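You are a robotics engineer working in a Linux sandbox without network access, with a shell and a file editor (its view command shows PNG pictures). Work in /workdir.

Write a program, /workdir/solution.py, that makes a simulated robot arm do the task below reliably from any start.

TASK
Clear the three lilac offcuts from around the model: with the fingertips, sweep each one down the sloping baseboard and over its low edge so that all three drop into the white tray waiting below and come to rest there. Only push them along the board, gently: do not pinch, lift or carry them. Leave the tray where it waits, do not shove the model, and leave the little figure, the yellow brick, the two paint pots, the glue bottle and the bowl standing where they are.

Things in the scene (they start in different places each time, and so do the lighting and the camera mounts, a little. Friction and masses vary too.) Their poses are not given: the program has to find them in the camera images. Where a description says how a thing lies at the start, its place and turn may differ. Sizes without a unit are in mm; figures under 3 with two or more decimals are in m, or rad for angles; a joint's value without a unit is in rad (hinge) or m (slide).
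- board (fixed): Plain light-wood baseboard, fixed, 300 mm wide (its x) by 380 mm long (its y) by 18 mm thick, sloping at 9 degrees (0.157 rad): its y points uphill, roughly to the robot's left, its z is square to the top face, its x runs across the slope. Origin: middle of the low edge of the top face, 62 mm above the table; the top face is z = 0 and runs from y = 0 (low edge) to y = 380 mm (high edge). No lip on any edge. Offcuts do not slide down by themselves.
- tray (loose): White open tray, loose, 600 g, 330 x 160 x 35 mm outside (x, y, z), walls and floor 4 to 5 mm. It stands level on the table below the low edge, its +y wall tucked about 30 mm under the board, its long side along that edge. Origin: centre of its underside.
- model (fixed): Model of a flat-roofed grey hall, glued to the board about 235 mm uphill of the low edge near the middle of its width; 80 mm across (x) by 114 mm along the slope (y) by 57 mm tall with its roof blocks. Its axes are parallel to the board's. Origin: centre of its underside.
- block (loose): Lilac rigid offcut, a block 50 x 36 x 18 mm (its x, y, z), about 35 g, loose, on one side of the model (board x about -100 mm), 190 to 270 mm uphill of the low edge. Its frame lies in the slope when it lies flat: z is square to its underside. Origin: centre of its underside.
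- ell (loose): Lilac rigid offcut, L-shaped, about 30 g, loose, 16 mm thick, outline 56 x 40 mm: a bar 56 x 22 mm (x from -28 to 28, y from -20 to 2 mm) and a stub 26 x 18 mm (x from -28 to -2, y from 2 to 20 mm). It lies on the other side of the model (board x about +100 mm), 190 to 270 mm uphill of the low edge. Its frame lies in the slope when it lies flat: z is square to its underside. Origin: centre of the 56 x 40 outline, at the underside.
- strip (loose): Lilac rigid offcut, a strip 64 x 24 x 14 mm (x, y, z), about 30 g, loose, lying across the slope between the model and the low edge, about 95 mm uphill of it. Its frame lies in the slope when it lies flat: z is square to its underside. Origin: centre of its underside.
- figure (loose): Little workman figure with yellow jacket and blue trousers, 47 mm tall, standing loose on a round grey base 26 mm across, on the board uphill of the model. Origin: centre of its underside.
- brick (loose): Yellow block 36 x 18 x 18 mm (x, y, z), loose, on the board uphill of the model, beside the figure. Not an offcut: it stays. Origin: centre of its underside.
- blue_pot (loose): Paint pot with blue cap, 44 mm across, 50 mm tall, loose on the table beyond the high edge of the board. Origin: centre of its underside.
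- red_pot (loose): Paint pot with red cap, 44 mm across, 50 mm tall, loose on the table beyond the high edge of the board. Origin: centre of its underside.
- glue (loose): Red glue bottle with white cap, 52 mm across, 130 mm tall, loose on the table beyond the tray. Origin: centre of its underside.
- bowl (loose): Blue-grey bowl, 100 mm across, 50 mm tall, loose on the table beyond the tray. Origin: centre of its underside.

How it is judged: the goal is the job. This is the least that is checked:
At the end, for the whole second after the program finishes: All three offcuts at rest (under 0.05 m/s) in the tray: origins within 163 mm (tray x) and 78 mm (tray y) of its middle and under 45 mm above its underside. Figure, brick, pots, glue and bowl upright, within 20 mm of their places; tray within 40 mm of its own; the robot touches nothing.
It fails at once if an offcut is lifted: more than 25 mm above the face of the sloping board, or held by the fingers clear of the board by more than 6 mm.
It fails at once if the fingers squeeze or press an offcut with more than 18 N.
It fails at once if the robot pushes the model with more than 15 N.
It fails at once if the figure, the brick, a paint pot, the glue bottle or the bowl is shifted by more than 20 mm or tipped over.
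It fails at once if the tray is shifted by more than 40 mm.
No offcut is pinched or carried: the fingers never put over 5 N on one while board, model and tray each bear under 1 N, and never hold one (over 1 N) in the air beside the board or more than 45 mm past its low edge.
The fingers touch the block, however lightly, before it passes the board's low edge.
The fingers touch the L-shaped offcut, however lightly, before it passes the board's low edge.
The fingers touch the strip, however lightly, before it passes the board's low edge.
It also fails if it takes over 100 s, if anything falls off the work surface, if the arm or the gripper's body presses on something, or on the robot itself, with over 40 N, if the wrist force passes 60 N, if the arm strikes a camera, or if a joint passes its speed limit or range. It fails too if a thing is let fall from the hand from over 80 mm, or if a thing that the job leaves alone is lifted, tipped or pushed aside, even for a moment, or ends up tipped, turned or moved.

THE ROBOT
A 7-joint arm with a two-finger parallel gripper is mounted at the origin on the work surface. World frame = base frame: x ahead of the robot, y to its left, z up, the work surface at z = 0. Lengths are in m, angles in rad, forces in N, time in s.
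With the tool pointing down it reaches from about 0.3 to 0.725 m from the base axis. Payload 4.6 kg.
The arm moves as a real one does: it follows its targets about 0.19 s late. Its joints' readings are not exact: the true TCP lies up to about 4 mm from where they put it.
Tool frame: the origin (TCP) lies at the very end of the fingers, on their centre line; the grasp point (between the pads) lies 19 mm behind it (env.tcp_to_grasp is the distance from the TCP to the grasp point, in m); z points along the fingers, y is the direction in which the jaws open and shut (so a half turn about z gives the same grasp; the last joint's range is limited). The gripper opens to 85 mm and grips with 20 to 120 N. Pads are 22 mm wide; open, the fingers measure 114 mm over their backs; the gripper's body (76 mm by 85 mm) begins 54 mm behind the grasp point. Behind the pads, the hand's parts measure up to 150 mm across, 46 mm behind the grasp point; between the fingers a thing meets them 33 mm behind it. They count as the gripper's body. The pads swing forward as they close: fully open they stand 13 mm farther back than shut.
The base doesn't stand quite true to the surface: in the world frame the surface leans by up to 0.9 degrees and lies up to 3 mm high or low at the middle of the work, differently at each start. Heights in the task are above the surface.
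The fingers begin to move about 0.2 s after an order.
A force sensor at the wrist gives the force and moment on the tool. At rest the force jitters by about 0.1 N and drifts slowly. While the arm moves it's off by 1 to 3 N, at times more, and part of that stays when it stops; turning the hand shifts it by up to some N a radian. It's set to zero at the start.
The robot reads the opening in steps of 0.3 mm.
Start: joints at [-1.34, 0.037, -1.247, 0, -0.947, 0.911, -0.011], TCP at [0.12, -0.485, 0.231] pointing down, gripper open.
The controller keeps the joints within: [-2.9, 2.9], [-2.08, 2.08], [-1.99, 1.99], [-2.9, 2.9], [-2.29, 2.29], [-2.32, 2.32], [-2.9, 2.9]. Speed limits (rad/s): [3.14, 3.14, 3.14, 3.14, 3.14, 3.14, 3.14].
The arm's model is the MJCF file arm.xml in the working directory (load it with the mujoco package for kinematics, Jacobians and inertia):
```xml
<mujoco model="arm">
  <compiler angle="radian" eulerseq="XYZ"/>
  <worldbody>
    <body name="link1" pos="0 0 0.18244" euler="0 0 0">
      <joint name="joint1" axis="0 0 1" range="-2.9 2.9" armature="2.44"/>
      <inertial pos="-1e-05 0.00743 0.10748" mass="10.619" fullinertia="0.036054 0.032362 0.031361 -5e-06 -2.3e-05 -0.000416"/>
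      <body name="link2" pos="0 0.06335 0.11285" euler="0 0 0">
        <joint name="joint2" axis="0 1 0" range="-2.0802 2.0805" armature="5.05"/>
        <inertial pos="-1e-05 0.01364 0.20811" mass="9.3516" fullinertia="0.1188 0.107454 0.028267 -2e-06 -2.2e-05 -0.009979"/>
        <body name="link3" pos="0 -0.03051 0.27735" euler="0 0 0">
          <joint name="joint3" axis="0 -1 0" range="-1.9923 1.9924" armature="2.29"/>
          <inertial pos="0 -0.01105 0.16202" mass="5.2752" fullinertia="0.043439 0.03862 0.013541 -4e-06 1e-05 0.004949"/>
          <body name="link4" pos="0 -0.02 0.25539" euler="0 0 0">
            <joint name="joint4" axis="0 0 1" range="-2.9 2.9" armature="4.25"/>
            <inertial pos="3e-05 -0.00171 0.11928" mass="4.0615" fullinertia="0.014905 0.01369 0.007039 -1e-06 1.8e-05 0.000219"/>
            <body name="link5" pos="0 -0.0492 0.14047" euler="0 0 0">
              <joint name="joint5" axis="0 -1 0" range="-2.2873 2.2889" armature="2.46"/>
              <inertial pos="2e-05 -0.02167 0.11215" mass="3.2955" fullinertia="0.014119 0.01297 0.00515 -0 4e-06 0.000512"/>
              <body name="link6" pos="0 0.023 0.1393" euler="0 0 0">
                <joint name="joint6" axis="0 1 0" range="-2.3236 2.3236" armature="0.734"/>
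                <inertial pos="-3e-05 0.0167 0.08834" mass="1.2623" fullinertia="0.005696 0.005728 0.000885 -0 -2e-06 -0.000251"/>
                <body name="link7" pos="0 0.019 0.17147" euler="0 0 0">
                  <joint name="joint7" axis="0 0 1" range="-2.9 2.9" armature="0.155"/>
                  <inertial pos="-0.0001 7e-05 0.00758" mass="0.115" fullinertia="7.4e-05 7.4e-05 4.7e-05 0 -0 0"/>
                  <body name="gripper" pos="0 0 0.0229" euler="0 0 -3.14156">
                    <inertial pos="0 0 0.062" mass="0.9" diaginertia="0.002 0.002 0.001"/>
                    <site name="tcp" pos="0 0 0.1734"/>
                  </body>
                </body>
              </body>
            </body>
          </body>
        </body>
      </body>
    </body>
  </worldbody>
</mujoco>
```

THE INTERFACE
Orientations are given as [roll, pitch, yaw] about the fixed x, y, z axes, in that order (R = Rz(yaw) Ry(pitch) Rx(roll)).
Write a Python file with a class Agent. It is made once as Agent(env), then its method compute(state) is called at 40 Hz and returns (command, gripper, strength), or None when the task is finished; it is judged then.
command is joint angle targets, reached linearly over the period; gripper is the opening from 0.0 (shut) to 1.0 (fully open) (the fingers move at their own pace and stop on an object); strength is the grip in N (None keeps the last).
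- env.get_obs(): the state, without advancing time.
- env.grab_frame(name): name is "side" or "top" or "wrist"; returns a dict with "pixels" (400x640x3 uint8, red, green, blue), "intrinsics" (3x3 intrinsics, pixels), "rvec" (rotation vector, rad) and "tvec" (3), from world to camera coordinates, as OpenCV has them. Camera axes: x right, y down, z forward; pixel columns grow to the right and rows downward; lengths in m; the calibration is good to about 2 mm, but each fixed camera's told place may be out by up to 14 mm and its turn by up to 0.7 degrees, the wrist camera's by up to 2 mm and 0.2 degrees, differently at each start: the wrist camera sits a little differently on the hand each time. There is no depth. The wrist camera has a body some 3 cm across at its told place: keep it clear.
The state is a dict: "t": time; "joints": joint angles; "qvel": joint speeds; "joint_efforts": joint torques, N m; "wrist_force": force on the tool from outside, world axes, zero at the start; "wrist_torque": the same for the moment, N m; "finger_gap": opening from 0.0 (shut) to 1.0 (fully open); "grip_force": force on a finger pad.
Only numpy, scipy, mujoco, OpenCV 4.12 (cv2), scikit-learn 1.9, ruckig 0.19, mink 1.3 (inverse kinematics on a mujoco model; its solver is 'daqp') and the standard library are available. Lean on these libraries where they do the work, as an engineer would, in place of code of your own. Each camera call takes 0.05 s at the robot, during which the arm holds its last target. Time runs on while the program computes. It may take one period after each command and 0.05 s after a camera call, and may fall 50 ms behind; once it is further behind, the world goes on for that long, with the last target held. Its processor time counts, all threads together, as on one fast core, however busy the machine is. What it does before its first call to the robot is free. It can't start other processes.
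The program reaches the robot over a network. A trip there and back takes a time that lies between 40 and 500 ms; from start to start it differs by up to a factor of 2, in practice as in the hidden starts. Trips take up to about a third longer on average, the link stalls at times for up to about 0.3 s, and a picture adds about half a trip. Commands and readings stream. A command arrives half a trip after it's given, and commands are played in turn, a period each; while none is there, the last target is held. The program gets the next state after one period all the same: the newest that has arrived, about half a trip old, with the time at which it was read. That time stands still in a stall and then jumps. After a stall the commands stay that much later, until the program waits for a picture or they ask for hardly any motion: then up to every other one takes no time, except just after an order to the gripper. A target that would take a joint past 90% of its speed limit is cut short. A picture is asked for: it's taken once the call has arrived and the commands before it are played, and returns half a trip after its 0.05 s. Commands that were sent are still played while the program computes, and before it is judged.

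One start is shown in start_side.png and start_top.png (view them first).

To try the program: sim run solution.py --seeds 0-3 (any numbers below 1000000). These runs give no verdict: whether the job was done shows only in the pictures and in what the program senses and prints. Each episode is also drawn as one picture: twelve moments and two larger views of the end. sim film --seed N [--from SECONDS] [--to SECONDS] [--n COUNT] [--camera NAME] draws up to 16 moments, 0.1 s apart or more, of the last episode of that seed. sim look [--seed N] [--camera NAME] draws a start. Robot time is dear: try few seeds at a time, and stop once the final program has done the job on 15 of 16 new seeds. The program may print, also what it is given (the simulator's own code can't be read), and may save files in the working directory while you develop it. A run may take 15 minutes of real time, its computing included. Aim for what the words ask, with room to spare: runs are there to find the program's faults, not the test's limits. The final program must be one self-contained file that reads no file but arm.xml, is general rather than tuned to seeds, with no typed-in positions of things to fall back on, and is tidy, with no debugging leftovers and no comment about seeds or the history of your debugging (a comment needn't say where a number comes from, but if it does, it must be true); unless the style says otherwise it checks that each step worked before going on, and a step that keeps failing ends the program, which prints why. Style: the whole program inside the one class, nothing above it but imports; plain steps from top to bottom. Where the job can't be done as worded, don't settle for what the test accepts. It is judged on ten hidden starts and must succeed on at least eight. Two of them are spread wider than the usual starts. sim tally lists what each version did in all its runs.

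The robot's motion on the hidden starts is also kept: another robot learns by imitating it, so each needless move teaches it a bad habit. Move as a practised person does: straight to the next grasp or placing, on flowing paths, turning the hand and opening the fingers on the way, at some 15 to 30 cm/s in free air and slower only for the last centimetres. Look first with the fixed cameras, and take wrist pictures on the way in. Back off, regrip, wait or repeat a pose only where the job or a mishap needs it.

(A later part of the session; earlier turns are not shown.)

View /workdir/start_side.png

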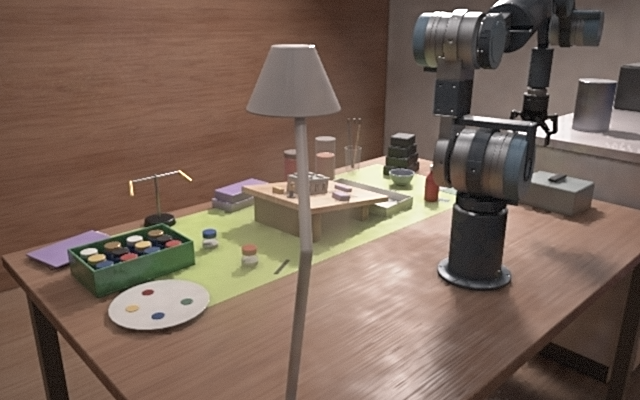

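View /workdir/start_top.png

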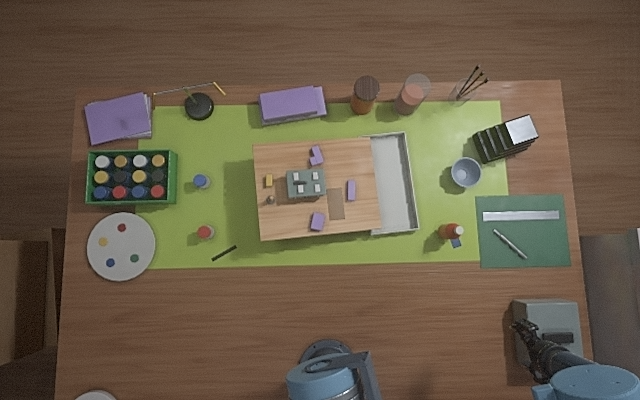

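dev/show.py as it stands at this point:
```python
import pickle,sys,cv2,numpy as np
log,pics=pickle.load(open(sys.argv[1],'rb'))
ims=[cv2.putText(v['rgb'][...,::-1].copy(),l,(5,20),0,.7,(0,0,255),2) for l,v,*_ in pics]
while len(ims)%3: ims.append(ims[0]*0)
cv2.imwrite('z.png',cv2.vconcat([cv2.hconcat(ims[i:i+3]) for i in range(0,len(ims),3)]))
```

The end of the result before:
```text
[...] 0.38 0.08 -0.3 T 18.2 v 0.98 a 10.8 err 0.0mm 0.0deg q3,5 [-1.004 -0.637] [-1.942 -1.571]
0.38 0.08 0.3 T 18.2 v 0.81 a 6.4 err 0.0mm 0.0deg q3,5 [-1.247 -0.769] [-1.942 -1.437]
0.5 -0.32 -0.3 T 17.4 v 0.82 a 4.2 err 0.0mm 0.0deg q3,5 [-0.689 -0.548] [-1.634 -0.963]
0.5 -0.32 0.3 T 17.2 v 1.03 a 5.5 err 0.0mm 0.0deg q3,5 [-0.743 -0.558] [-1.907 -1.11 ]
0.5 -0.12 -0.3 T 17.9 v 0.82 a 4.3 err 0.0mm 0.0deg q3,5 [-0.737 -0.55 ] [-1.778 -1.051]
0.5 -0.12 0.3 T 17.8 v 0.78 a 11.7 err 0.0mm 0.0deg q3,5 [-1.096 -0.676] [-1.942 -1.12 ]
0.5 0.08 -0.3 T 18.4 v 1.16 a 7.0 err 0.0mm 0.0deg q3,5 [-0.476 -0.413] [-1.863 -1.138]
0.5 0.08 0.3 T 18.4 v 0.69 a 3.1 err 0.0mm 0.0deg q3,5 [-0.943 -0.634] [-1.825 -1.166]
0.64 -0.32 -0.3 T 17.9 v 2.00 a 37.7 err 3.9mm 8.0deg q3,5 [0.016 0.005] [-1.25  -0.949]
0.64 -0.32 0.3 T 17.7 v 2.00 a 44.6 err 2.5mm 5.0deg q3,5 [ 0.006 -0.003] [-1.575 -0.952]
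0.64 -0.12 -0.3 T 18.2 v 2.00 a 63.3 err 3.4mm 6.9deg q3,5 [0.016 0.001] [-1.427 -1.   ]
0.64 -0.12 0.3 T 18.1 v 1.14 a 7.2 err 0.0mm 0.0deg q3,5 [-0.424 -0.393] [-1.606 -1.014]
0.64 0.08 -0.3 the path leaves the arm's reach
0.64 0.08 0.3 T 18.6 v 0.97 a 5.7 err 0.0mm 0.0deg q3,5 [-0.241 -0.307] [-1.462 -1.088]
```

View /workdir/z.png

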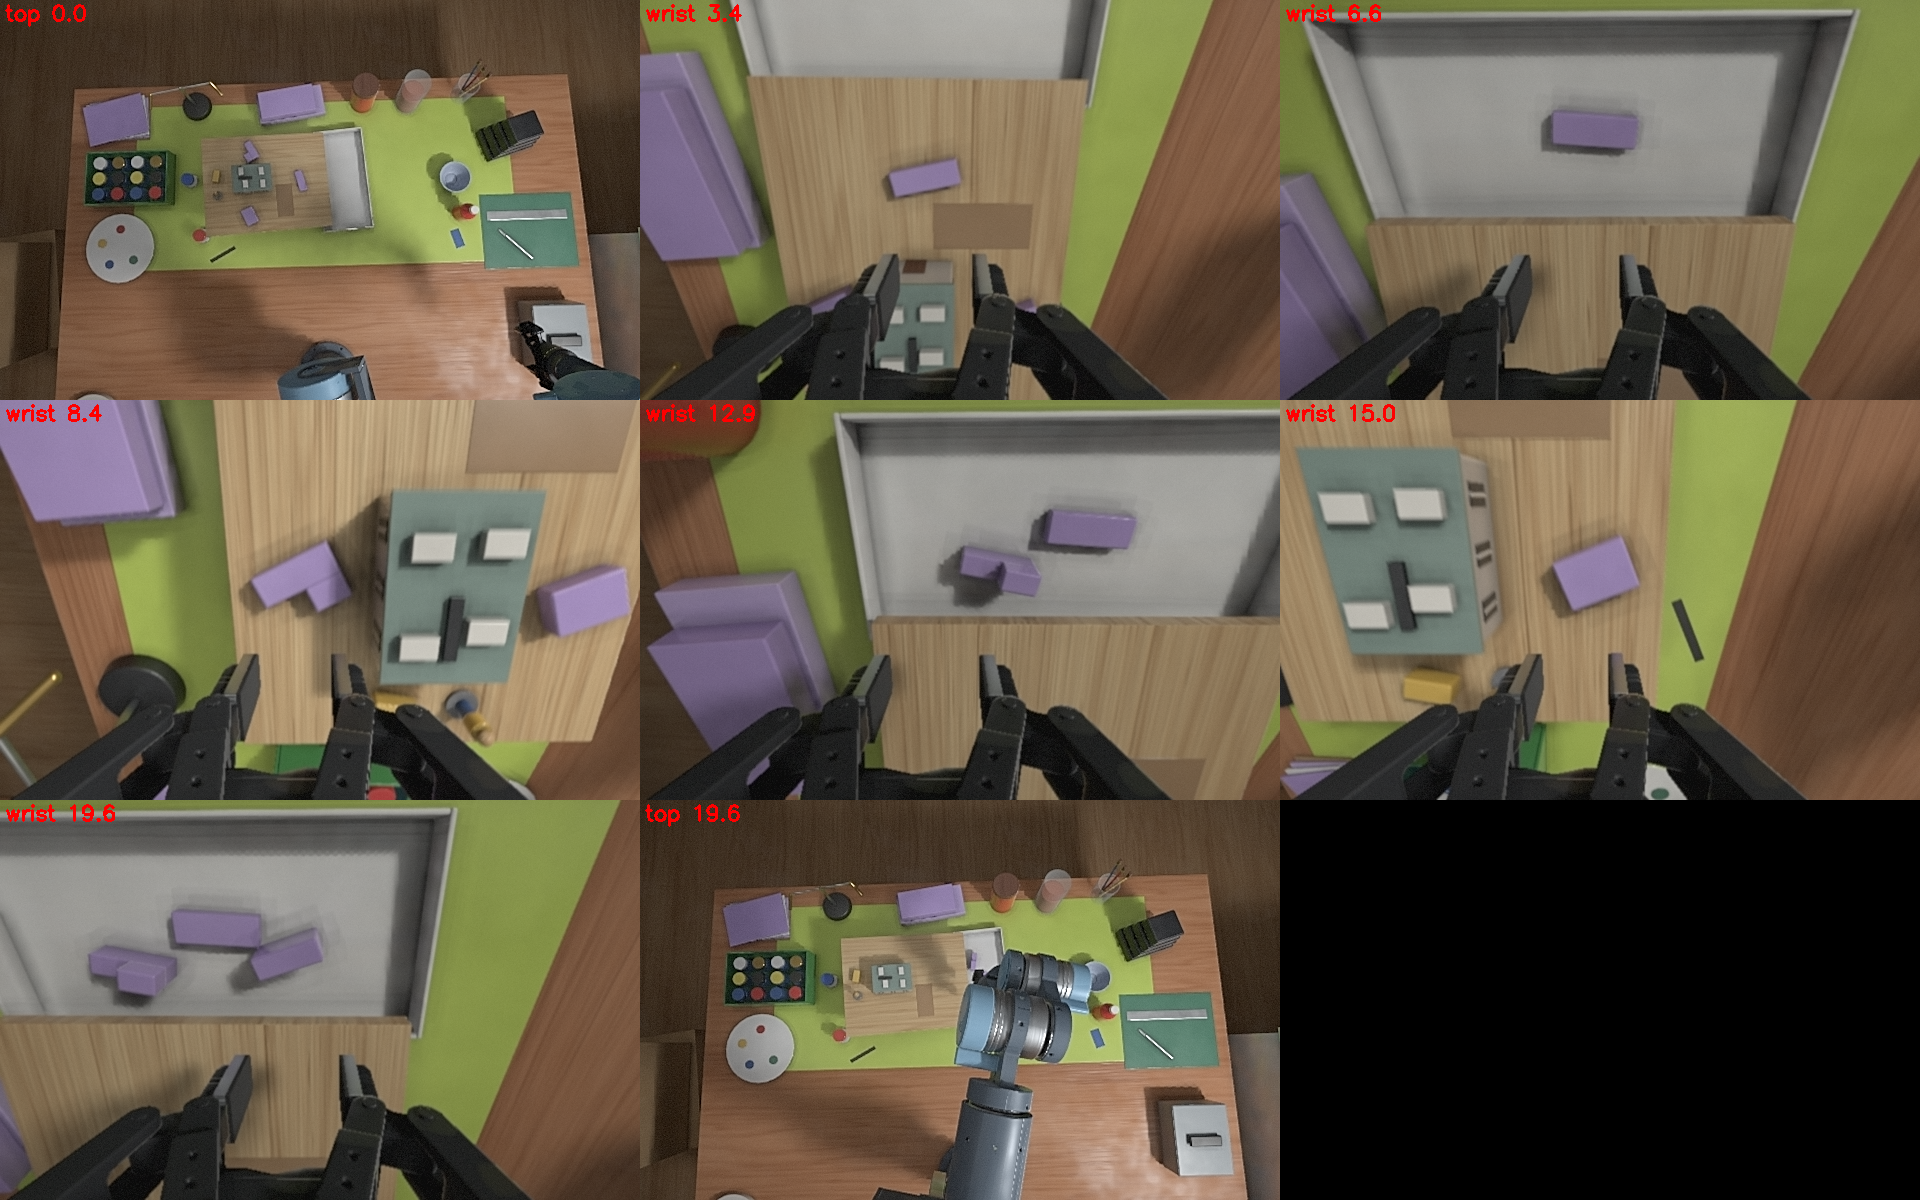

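```bash
cd /workdir; cat > dev/miss_tail.py <<'E'


Logged=Agent
class Agent(Logged):
    fired=False
    def compute(self,state):
        if len(self.strokes)==2 and not self.fired and self.hand_pose()[1]<0.16 and self.hand_pose()[2]<0.01:
            self.fired=True; state=dict(state,wrist_force=np.array([0,0,20.]))
        return super().compute(state)
E
cat solution.py dev/log_tail.py dev/miss_tail.py > dev/miss.py; sim run dev/miss.py --seeds 26; python dev/show.py $(ls dev/run_*.pkl|tail -1)
```

View /workdir/z.png

```text
seed 26: ran (26.54 s, 0.2 s of it while the program computed)
  peaks (forces smoothed over 0.04 s; joint_speed as a share of its limit): {'wrist_N': 0.97, 'joint_speed': 0.33}
  printed:
    t 6.2 at [28. 89.] area 1691 gap 35 start [ 28. 125.] end [28. 12.] model [ 10. 236.] board [621.8, -269.6, 63.9, 106.7, -4.4, 2.1] edges 119 F 3.2 grip 0.14
       tray area 0 1649 fresh 1649
    The fingers met something firm: rising clear.
    t 11.4 at [-102.  260.] area 2080 gap 35 start [-102.  307.] end [-74.  12.] model [  8. 236.] board [621.4, -269.7, 64.4, 108.2, -8.5, -2.8] edges 61 F 20.2 grip 0.3
       tray area 1649 0 fresh 0
    No new offcut in the tray: looking over the board again.
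    t 17.9 at [-91. 135.] area 2019 gap 35 start [-91. 181.] end [-74.  12.] model [  7. 231.] board [621.2, -269.7, 64.5, 108.7, -10.7, -0.6] edges 57 F 3.5 grip 0.09
       tray area 1649 3233 fresh 1553
    t 24.6 at [ 97. 261.] area 2076 gap 35 start [102. 304.] end [76. 12.] model [ 10. 235.] board [621.4, -269.7, 64.7, 108.3, -9.0, 2.3] edges 71 F 4.0 grip 0.05
       tray area 3270 5742 fresh 2221
    The board is clear and the offcuts are in the tray.
    1799218740233
seed 26 drawn, picture: /workdir/pics/film_11_26.png
1 run
```

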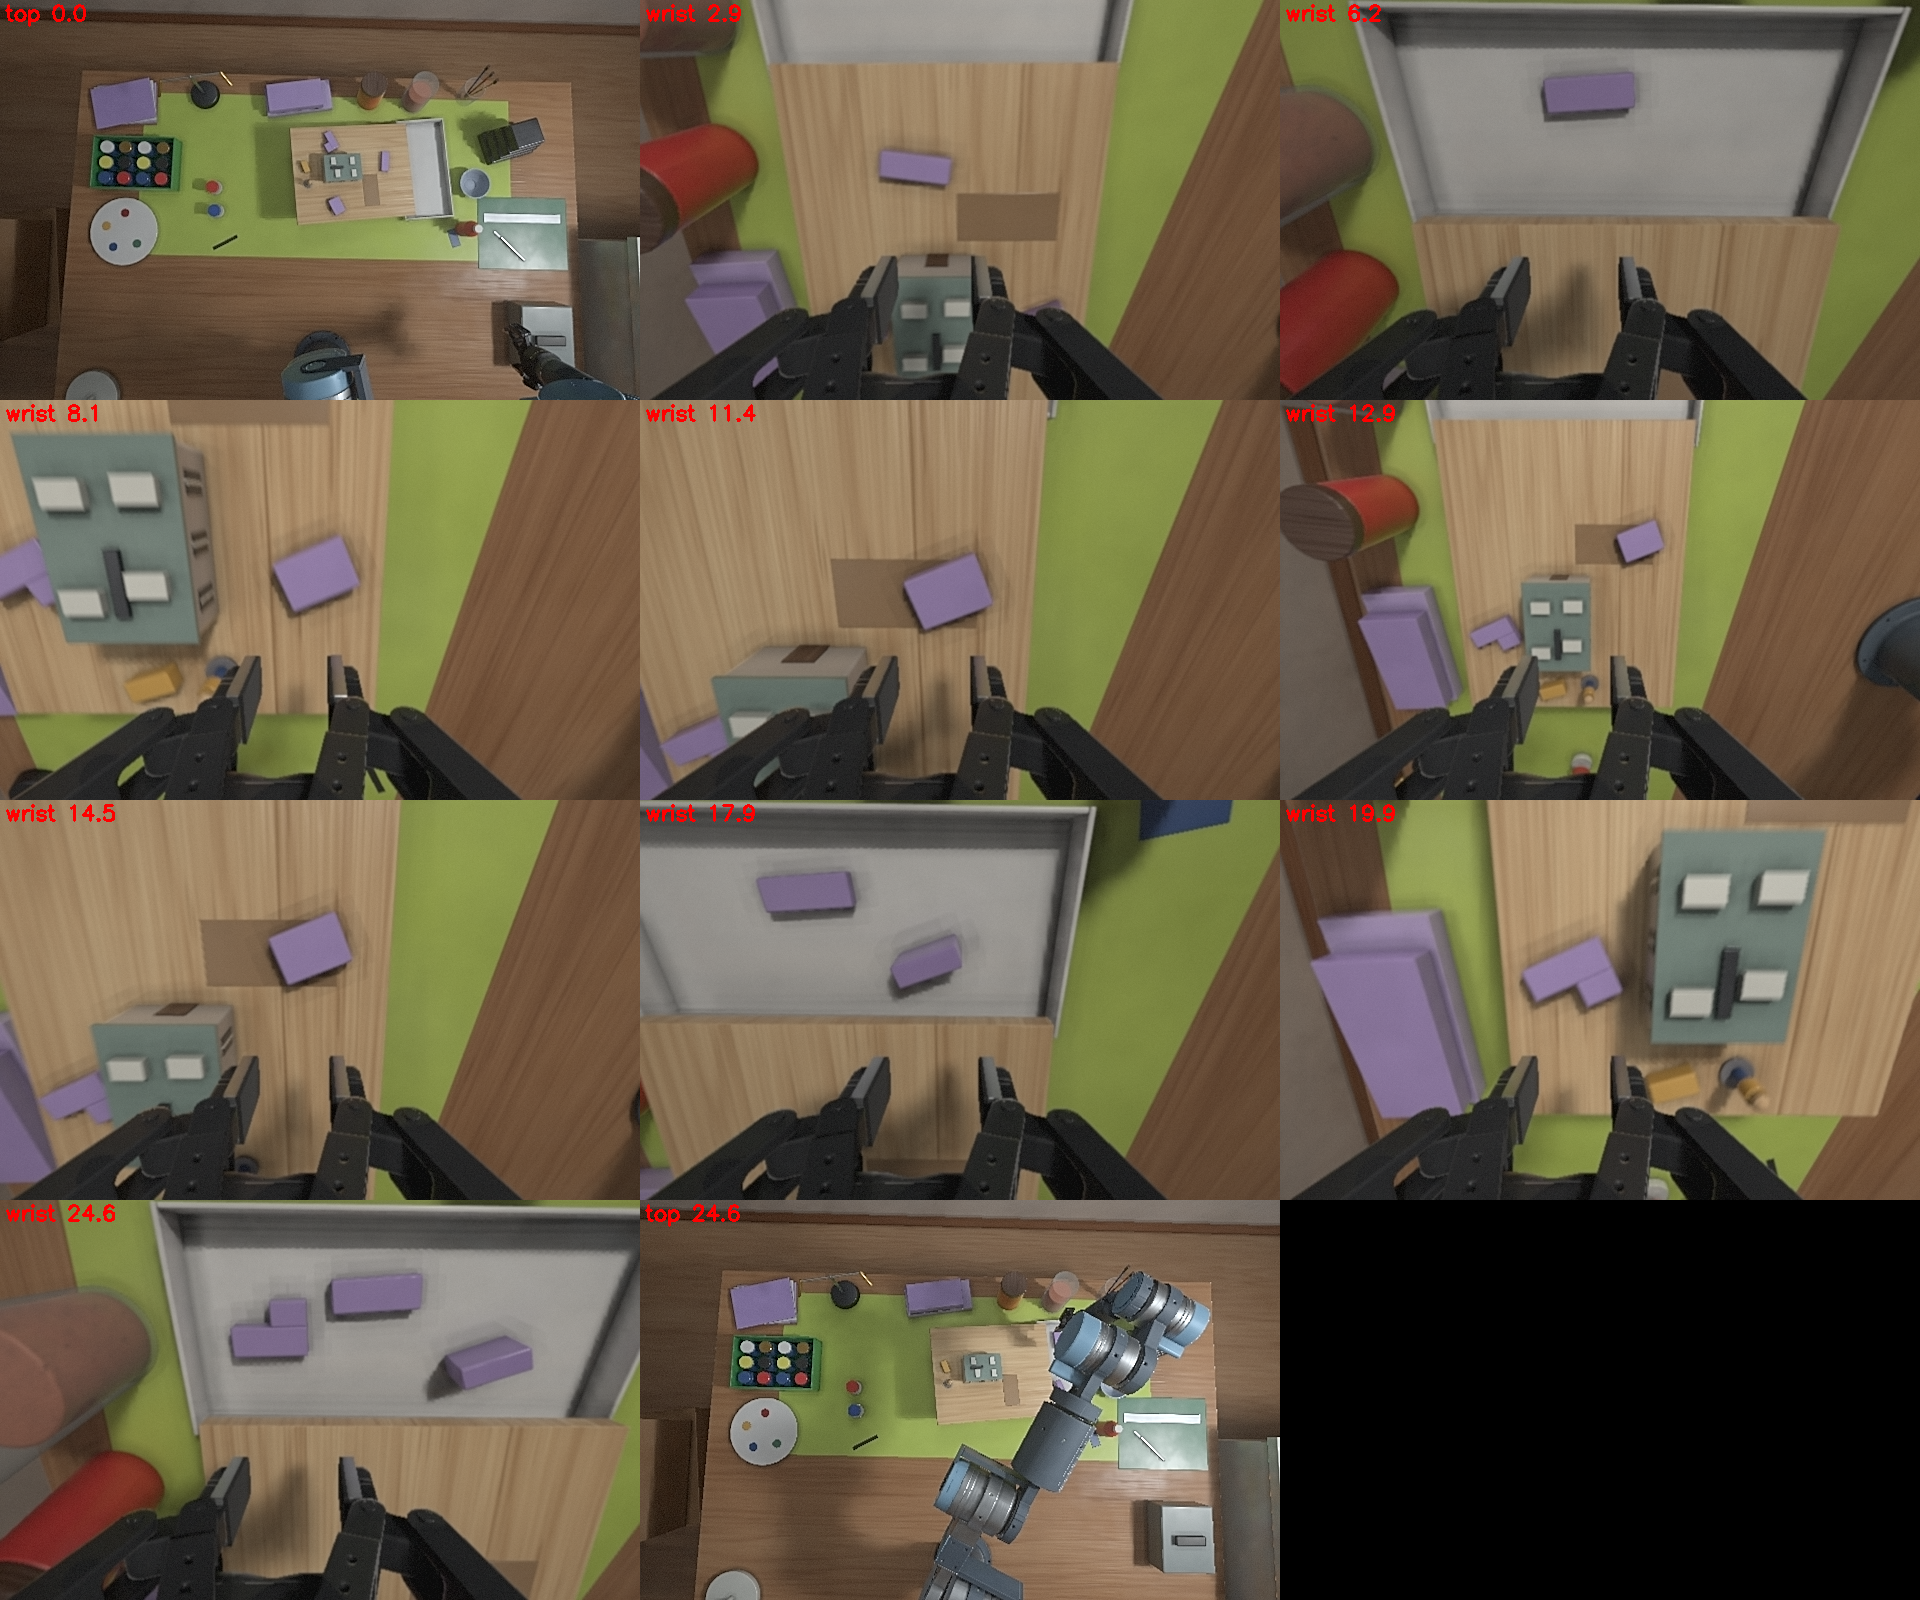

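```bash
cd /workdir; sed -n 1,215p solution.py; python -m pyflakes solution.py; awk 'length>120' solution.py; sim run solution.py --seeds 1000-1007
```

```text
import cv2
import mink
import mujoco
import numpy as np
from scipy.ndimage import convolve1d
from scipy.optimize import least_squares
from scipy.spatial.transform import Rotation


class Agent:
    """Sweeps the lilac offcuts down the sloping board into the tray.

    The hand stands square to the board with its fingers parted across the slope, so that the
    two tips push an offcut on either side of its centre while skimming just above the wood.
    The wrist camera rides on the downhill side. Places are in the board's frame, in metres.
    """

    PERIOD = 0.025

    # The scene.
    SLOPE = 0.157
    BOARD_WIDTH, BOARD_LENGTH, BOARD_HEIGHT = 0.300, 0.380, 0.062
    CORNERS = np.array([[-0.5, 0, 0], [0.5, 0, 0], [0.5, 1, 0], [-0.5, 1, 0]]) * [BOARD_WIDTH, BOARD_LENGTH, 0]
    MODEL_HALF = np.array([0.040, 0.057])
    ROOF_HEIGHT = 0.051
    TRAY_WIDTH, TRAY_HEIGHT = 0.330, 0.035
    OFFCUT_HEIGHT = 0.016
    OFFCUTS = 3
    AREA_OF_ONE, AREA_OF_ALL = 600, 4400    # least lilac, in square mm, taken for one offcut and for all

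    # The hand.
    HAND_SQUARE = Rotation.from_matrix([[0, -1, 0], [-1, 0, 0], [0, 0, -1]])
    FULL_GAP = 0.085
    PAD_HALF = 0.011
    ROOM_BESIDE = 0.034     # from a pad's face out to the roof, for the finger's linkage
    ROOM_BEHIND = 0.024     # from the hand's centre back to the roof, for the knuckles

    # The stroke.
    WIDEST_GAP = 0.035
    SKIM = 0.0065           # height of the TCP over the board while pushing
    RUN_UP = 0.010          # room between pads and offcut as the fingers come down
    HOVER = 0.085           # height of the TCP that clears everything on the board
    DROP_SPREAD = 0.075     # farthest from the tray's middle that an offcut is let drop
    FAST, SLOW, PUSH = 0.27, 0.08, 0.10
    BUMP_FORCE = 10.0
    MAX_MISSES = 3

    def __init__(self, env):
        self.env = env
        model = mujoco.MjModel.from_xml_path("arm.xml")
        self.state = env.get_obs()
        self.arm = mink.Configuration(model, np.array(self.state["joints"]))
        self.tcp_task = mink.FrameTask("tcp", "site", position_cost=1.0, orientation_cost=0.1)
        self.posture_task = mink.PostureTask(model, [0, 0, 4e-3, 0, 4e-3, 0, 0], gain=0.01)
        self.posture_task.set_target(np.zeros(model.nq))
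        self.limits = [
            mink.ConfigurationLimit(model, min_distance_from_limits=0.05),
            mink.VelocityLimit(model, {model.joint(i).name: 2.0 for i in range(model.njnt)}),
        ]
        self.gap = self.FULL_GAP
        self.skim = self.SKIM
        self.board = None       # x, y, z, yaw, lean about x, lean about y, in the world
        self.wrist_edges = []   # board edges seen so far by the wrist camera
        self.model = None       # x, y of the model's centre
        self.tray = None        # x of the tray's middle, y of its far wall
        self.steps = self.job()

    def compute(self, state):
        self.state = state
        try:
            joints = next(self.steps, None)
        except RuntimeError as reason:
            print(f"Stopped: {reason}")
            return None
        return None if joints is None else (joints, self.gap / self.FULL_GAP, 20.0)

    # ---------------------------------------------------------------- the job

    def job(self):
        # Find everything with the top camera.
        view = self.picture("top")
        self.find_board(view)
        board_from_top = self.board
        self.find_tray(view)
        self.model = self.find_model(view)
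        if self.model is None:
            raise RuntimeError("the model is not to be seen on the board")
        waiting = self.find_offcuts(view, self.board)
        if len(waiting) != self.OFFCUTS:
            raise RuntimeError(f"{len(waiting)} offcuts seen on the board, not {self.OFFCUTS}")
        in_tray = self.lilac_in_tray(view)

        # On the way to the lowest offcut, measure the board's pose with the wrist camera.
        view = yield from self.look_from([waiting[0][:, 0].mean(), 0.115, 0.17], self.gap_for(waiting[0]))
        self.measure_board(view, spans=(36, 8, 3))

        misses = 0
        while waiting:
            # Look at the next offcut, and the model beside it, from above the start of its stroke.
            offcut = waiting.pop(0)
            if view is None:
                start = self.plan_stroke(offcut)[0]
                view = yield from self.look_from([*start, self.HOVER], self.gap_for(offcut))
                self.measure_board(view, spans=(6, 3))
                model = self.find_model(view)
                if model is not None and np.linalg.norm(model - self.model) < 0.010:
                    self.model = model
            offcut = self.same_offcut(view, offcut)

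            # Sweep it over the low edge and check that it has arrived in the tray.
            dropped = False
            if offcut is not None:
                yield from self.sweep(offcut)
                view = self.picture("wrist")
                dropped = self.has_dropped(view, in_tray)
                in_tray |= self.lilac_in_tray(view)

            # After a miss, look over the whole board for what is left; after the last, see that it is clear.
            if not dropped:
                misses += 1
                if misses > self.MAX_MISSES:
                    raise RuntimeError(f"{misses} tries failed to bring an offcut into the tray")
                print("No new offcut in the tray: looking over the board again.")
                view = yield from self.look_from([-0.03, 0.17, 0.28], self.gap)
                waiting = self.find_offcuts(view, self.board)
                if not waiting:
                    view = yield from self.look_from([self.tray[0], 0.01, 0.12], self.gap)
                    if self.lilac_in_tray(view).sum() < self.AREA_OF_ALL:
                        raise RuntimeError("the board is clear, but not all offcuts show in the tray")
            elif not waiting:
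                waiting = self.find_offcuts(self.picture("top"), board_from_top)
            view = None

        print("The board is clear and the offcuts are in the tray.")

    def gap_for(self, offcut):
        """The finger gap that sets both tips well apart but still on the offcut."""
        return min(self.WIDEST_GAP, 0.6 * np.ptp(offcut[:, 0]))

    def plan_stroke(self, offcut):
        """Start, bend and end of the TCP's track for an offcut, all clear of the model."""
        gap = self.gap_for(offcut)
        x = offcut[:, 0].mean()
        side = np.sign(x - self.model[0])
        lane = self.MODEL_HALF[0] + gap / 2 + self.ROOM_BESIDE
        below = self.model[1] - self.MODEL_HALF[1] - self.ROOM_BEHIND

        def clear_of_model(x):
            return self.model[0] + side * max(side * (x - self.model[0]), lane)

        def behind_offcut(x):
            ahead = offcut[abs(offcut[:, 0] - x) < gap / 2 + 0.018]
            if not len(ahead):
                raise RuntimeError("no room for the fingers between an offcut and the model")
            return ahead[:, 1].max() + self.PAD_HALF + self.RUN_UP

        y = behind_offcut(x)
        if y - below < self.RUN_UP / 2:
            start = np.array([x, min(y, below)])
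        else:
            x = clear_of_model(x)
            start = np.array([x, behind_offcut(x)])

        end = np.array([np.clip(x, self.tray[0] - self.DROP_SPREAD, self.tray[0] + self.DROP_SPREAD), 0.012])
        bend = (start + end) / 2
        if start[1] > below:
            bend = [clear_of_model(np.interp(below, [end[1], start[1]], [end[0], start[0]])), below]
        return start, bend, end

    def sweep(self, offcut):
        """Come down behind the offcut, push it over the low edge and rise clear, in one motion."""
        start, bend, end = self.plan_stroke(offcut)
        gap = self.gap_for(offcut)
        loose = gap + 0.008     # parting the tips at the edge frees a corner caught between them
        done = yield from self.move([
            ([*start, 0.065], gap, self.FAST),
            ([*start, 0.025], gap, self.FAST * 0.7),
            ([*start, self.skim], gap, self.SLOW),
            ([*bend, self.skim], gap, self.PUSH),
            ([*end, self.skim], gap, self.PUSH),
            ([end[0], -0.008, self.skim], loose, self.PUSH),
            ([end[0], 0.0, 0.075], loose, self.FAST * 0.7),
        ], guarded=True)
        if not done:
            print("The fingers met something firm: rising clear.")
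            self.skim = min(self.skim + 0.002, 0.010)
            x, y = self.hand_pose()[:2]
            yield from self.move([([x, y, self.HOVER], self.gap, self.FAST * 0.7)])

    def look_from(self, place, gap):
        yield from self.move([(place, gap, self.FAST)])
        return self.picture("wrist")

    def has_dropped(self, view, before):
        """True if the tray shows lilac where it had none, and nothing lingers at the low edge."""
        fresh = self.lilac_in_tray(view) & (cv2.dilate(np.uint8(before), np.ones((13, 13))) == 0)
        lingering = any(offcut[:, 1].mean() < 0.06 for offcut in self.find_offcuts(view, self.board))
        return fresh.sum() > self.AREA_OF_ONE and not lingering

    # ---------------------------------------------------------------- motion

    def hand_pose(self):
        """The commanded TCP place, and the hand's turn from square to the board as a rotation vector."""
        tcp = self.arm.get_transform_frame_to_world("tcp", "site").as_matrix()
        tcp = np.linalg.inv(self.board_frame(self.board)) @ tcp
        return np.r_[tcp[:3, 3], (Rotation.from_matrix(tcp[:3, :3]) * self.HAND_SQUARE.inv()).as_rotvec()]

    def move(self, legs, guarded=False):
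        """Flow through legs of (place, gap, speed) with rounded corners; False if stopped by a bump."""
        knots = np.array([np.r_[self.hand_pose(), self.gap]] + [np.r_[p, 0, 0, 0, gap] for p, gap, _ in legs])
        lengths = np.linalg.norm(np.diff(knots[:, :3], axis=0), axis=1)
        times = np.r_[0, np.cumsum(np.maximum(lengths / [speed for *_, speed in legs], self.PERIOD))]
        window = np.hanning(17)
        lead = len(window) // 2 * self.PERIOD
        ticks = np.arange(self.PERIOD - lead, times[-1] + lead, self.PERIOD)
seed 1000: ran (22.02 s, 0.58 s of it while the program computed)
  peaks (forces smoothed over 0.04 s; joint_speed as a share of its limit): {'wrist_N': 0.96, 'joint_speed': 0.23}
  printed:
    The board is clear and the offcuts are in the tray.
seed 1001: ran (23.39 s, 0.61 s of it while the program computed)
  peaks (forces smoothed over 0.04 s; joint_speed as a share of its limit): {'wrist_N': 1.25, 'joint_speed': 0.26}
  printed:
    The board is clear and the offcuts are in the tray.
seed 1002: ran (23.5 s, 0.67 s of it while the program computed)
  peaks (forces smoothed over 0.04 s; joint_speed as a share of its limit): {'wrist_N': 0.95, 'joint_speed': 0.22}
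  printed:
    The board is clear and the offcuts are in the tray.
seed 1003: ran (23.17 s, 1.24 s of it while the program computed)
  peaks (forces smoothed over 0.04 s; joint_speed as a share of its limit): {'wrist_N': 0.97, 'joint_speed': 0.21}
  printed:
    The board is clear and the offcuts are in the tray.
seed 1004: ran (21.22 s, 0.2 s of it while the program computed)
  peaks (forces smoothed over 0.04 s; joint_speed as a share of its limit): {'wrist_N': 0.97, 'joint_speed': 0.22}
  printed:
    The board is clear and the offcuts are in the tray.
seed 1005: ran (20.93 s, 0.25 s of it while the program computed)
  peaks (forces smoothed over 0.04 s; joint_speed as a share of its limit): {'wrist_N': 1.07, 'joint_speed': 0.23}
  printed:
    The board is clear and the offcuts are in the tray.
seed 1006: ran (23.51 s, 0.18 s of it while the program computed)
  peaks (forces smoothed over 0.04 s; joint_speed as a share of its limit): {'wrist_N': 1.15, 'joint_speed': 0.25}
  printed:
    The board is clear and the offcuts are in the tray.
seed 1007: ran (22.35 s, 0.76 s of it while the program computed)
  peaks (forces smoothed over 0.04 s; joint_speed as a share of its limit): {'wrist_N': 0.98, 'joint_speed': 0.26}
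  printed:
    The board is clear and the offcuts are in the tray.
seed 1000 drawn, picture: /workdir/pics/film_19_1000.png
seed 1001 drawn, picture: /workdir/pics/film_19_1001.png
seed 1002 drawn, picture: /workdir/pics/film_19_1002.png
seed 1003 drawn, picture: /workdir/pics/film_19_1003.png
seed 1004 drawn, picture: /workdir/pics/film_19_1004.png
seed 1005 drawn, picture: /workdir/pics/film_19_1005.png
seed 1006 drawn, picture: /workdir/pics/film_19_1006.png
seed 1007 drawn, picture: /workdir/pics/film_19_1007.png
8 run
```

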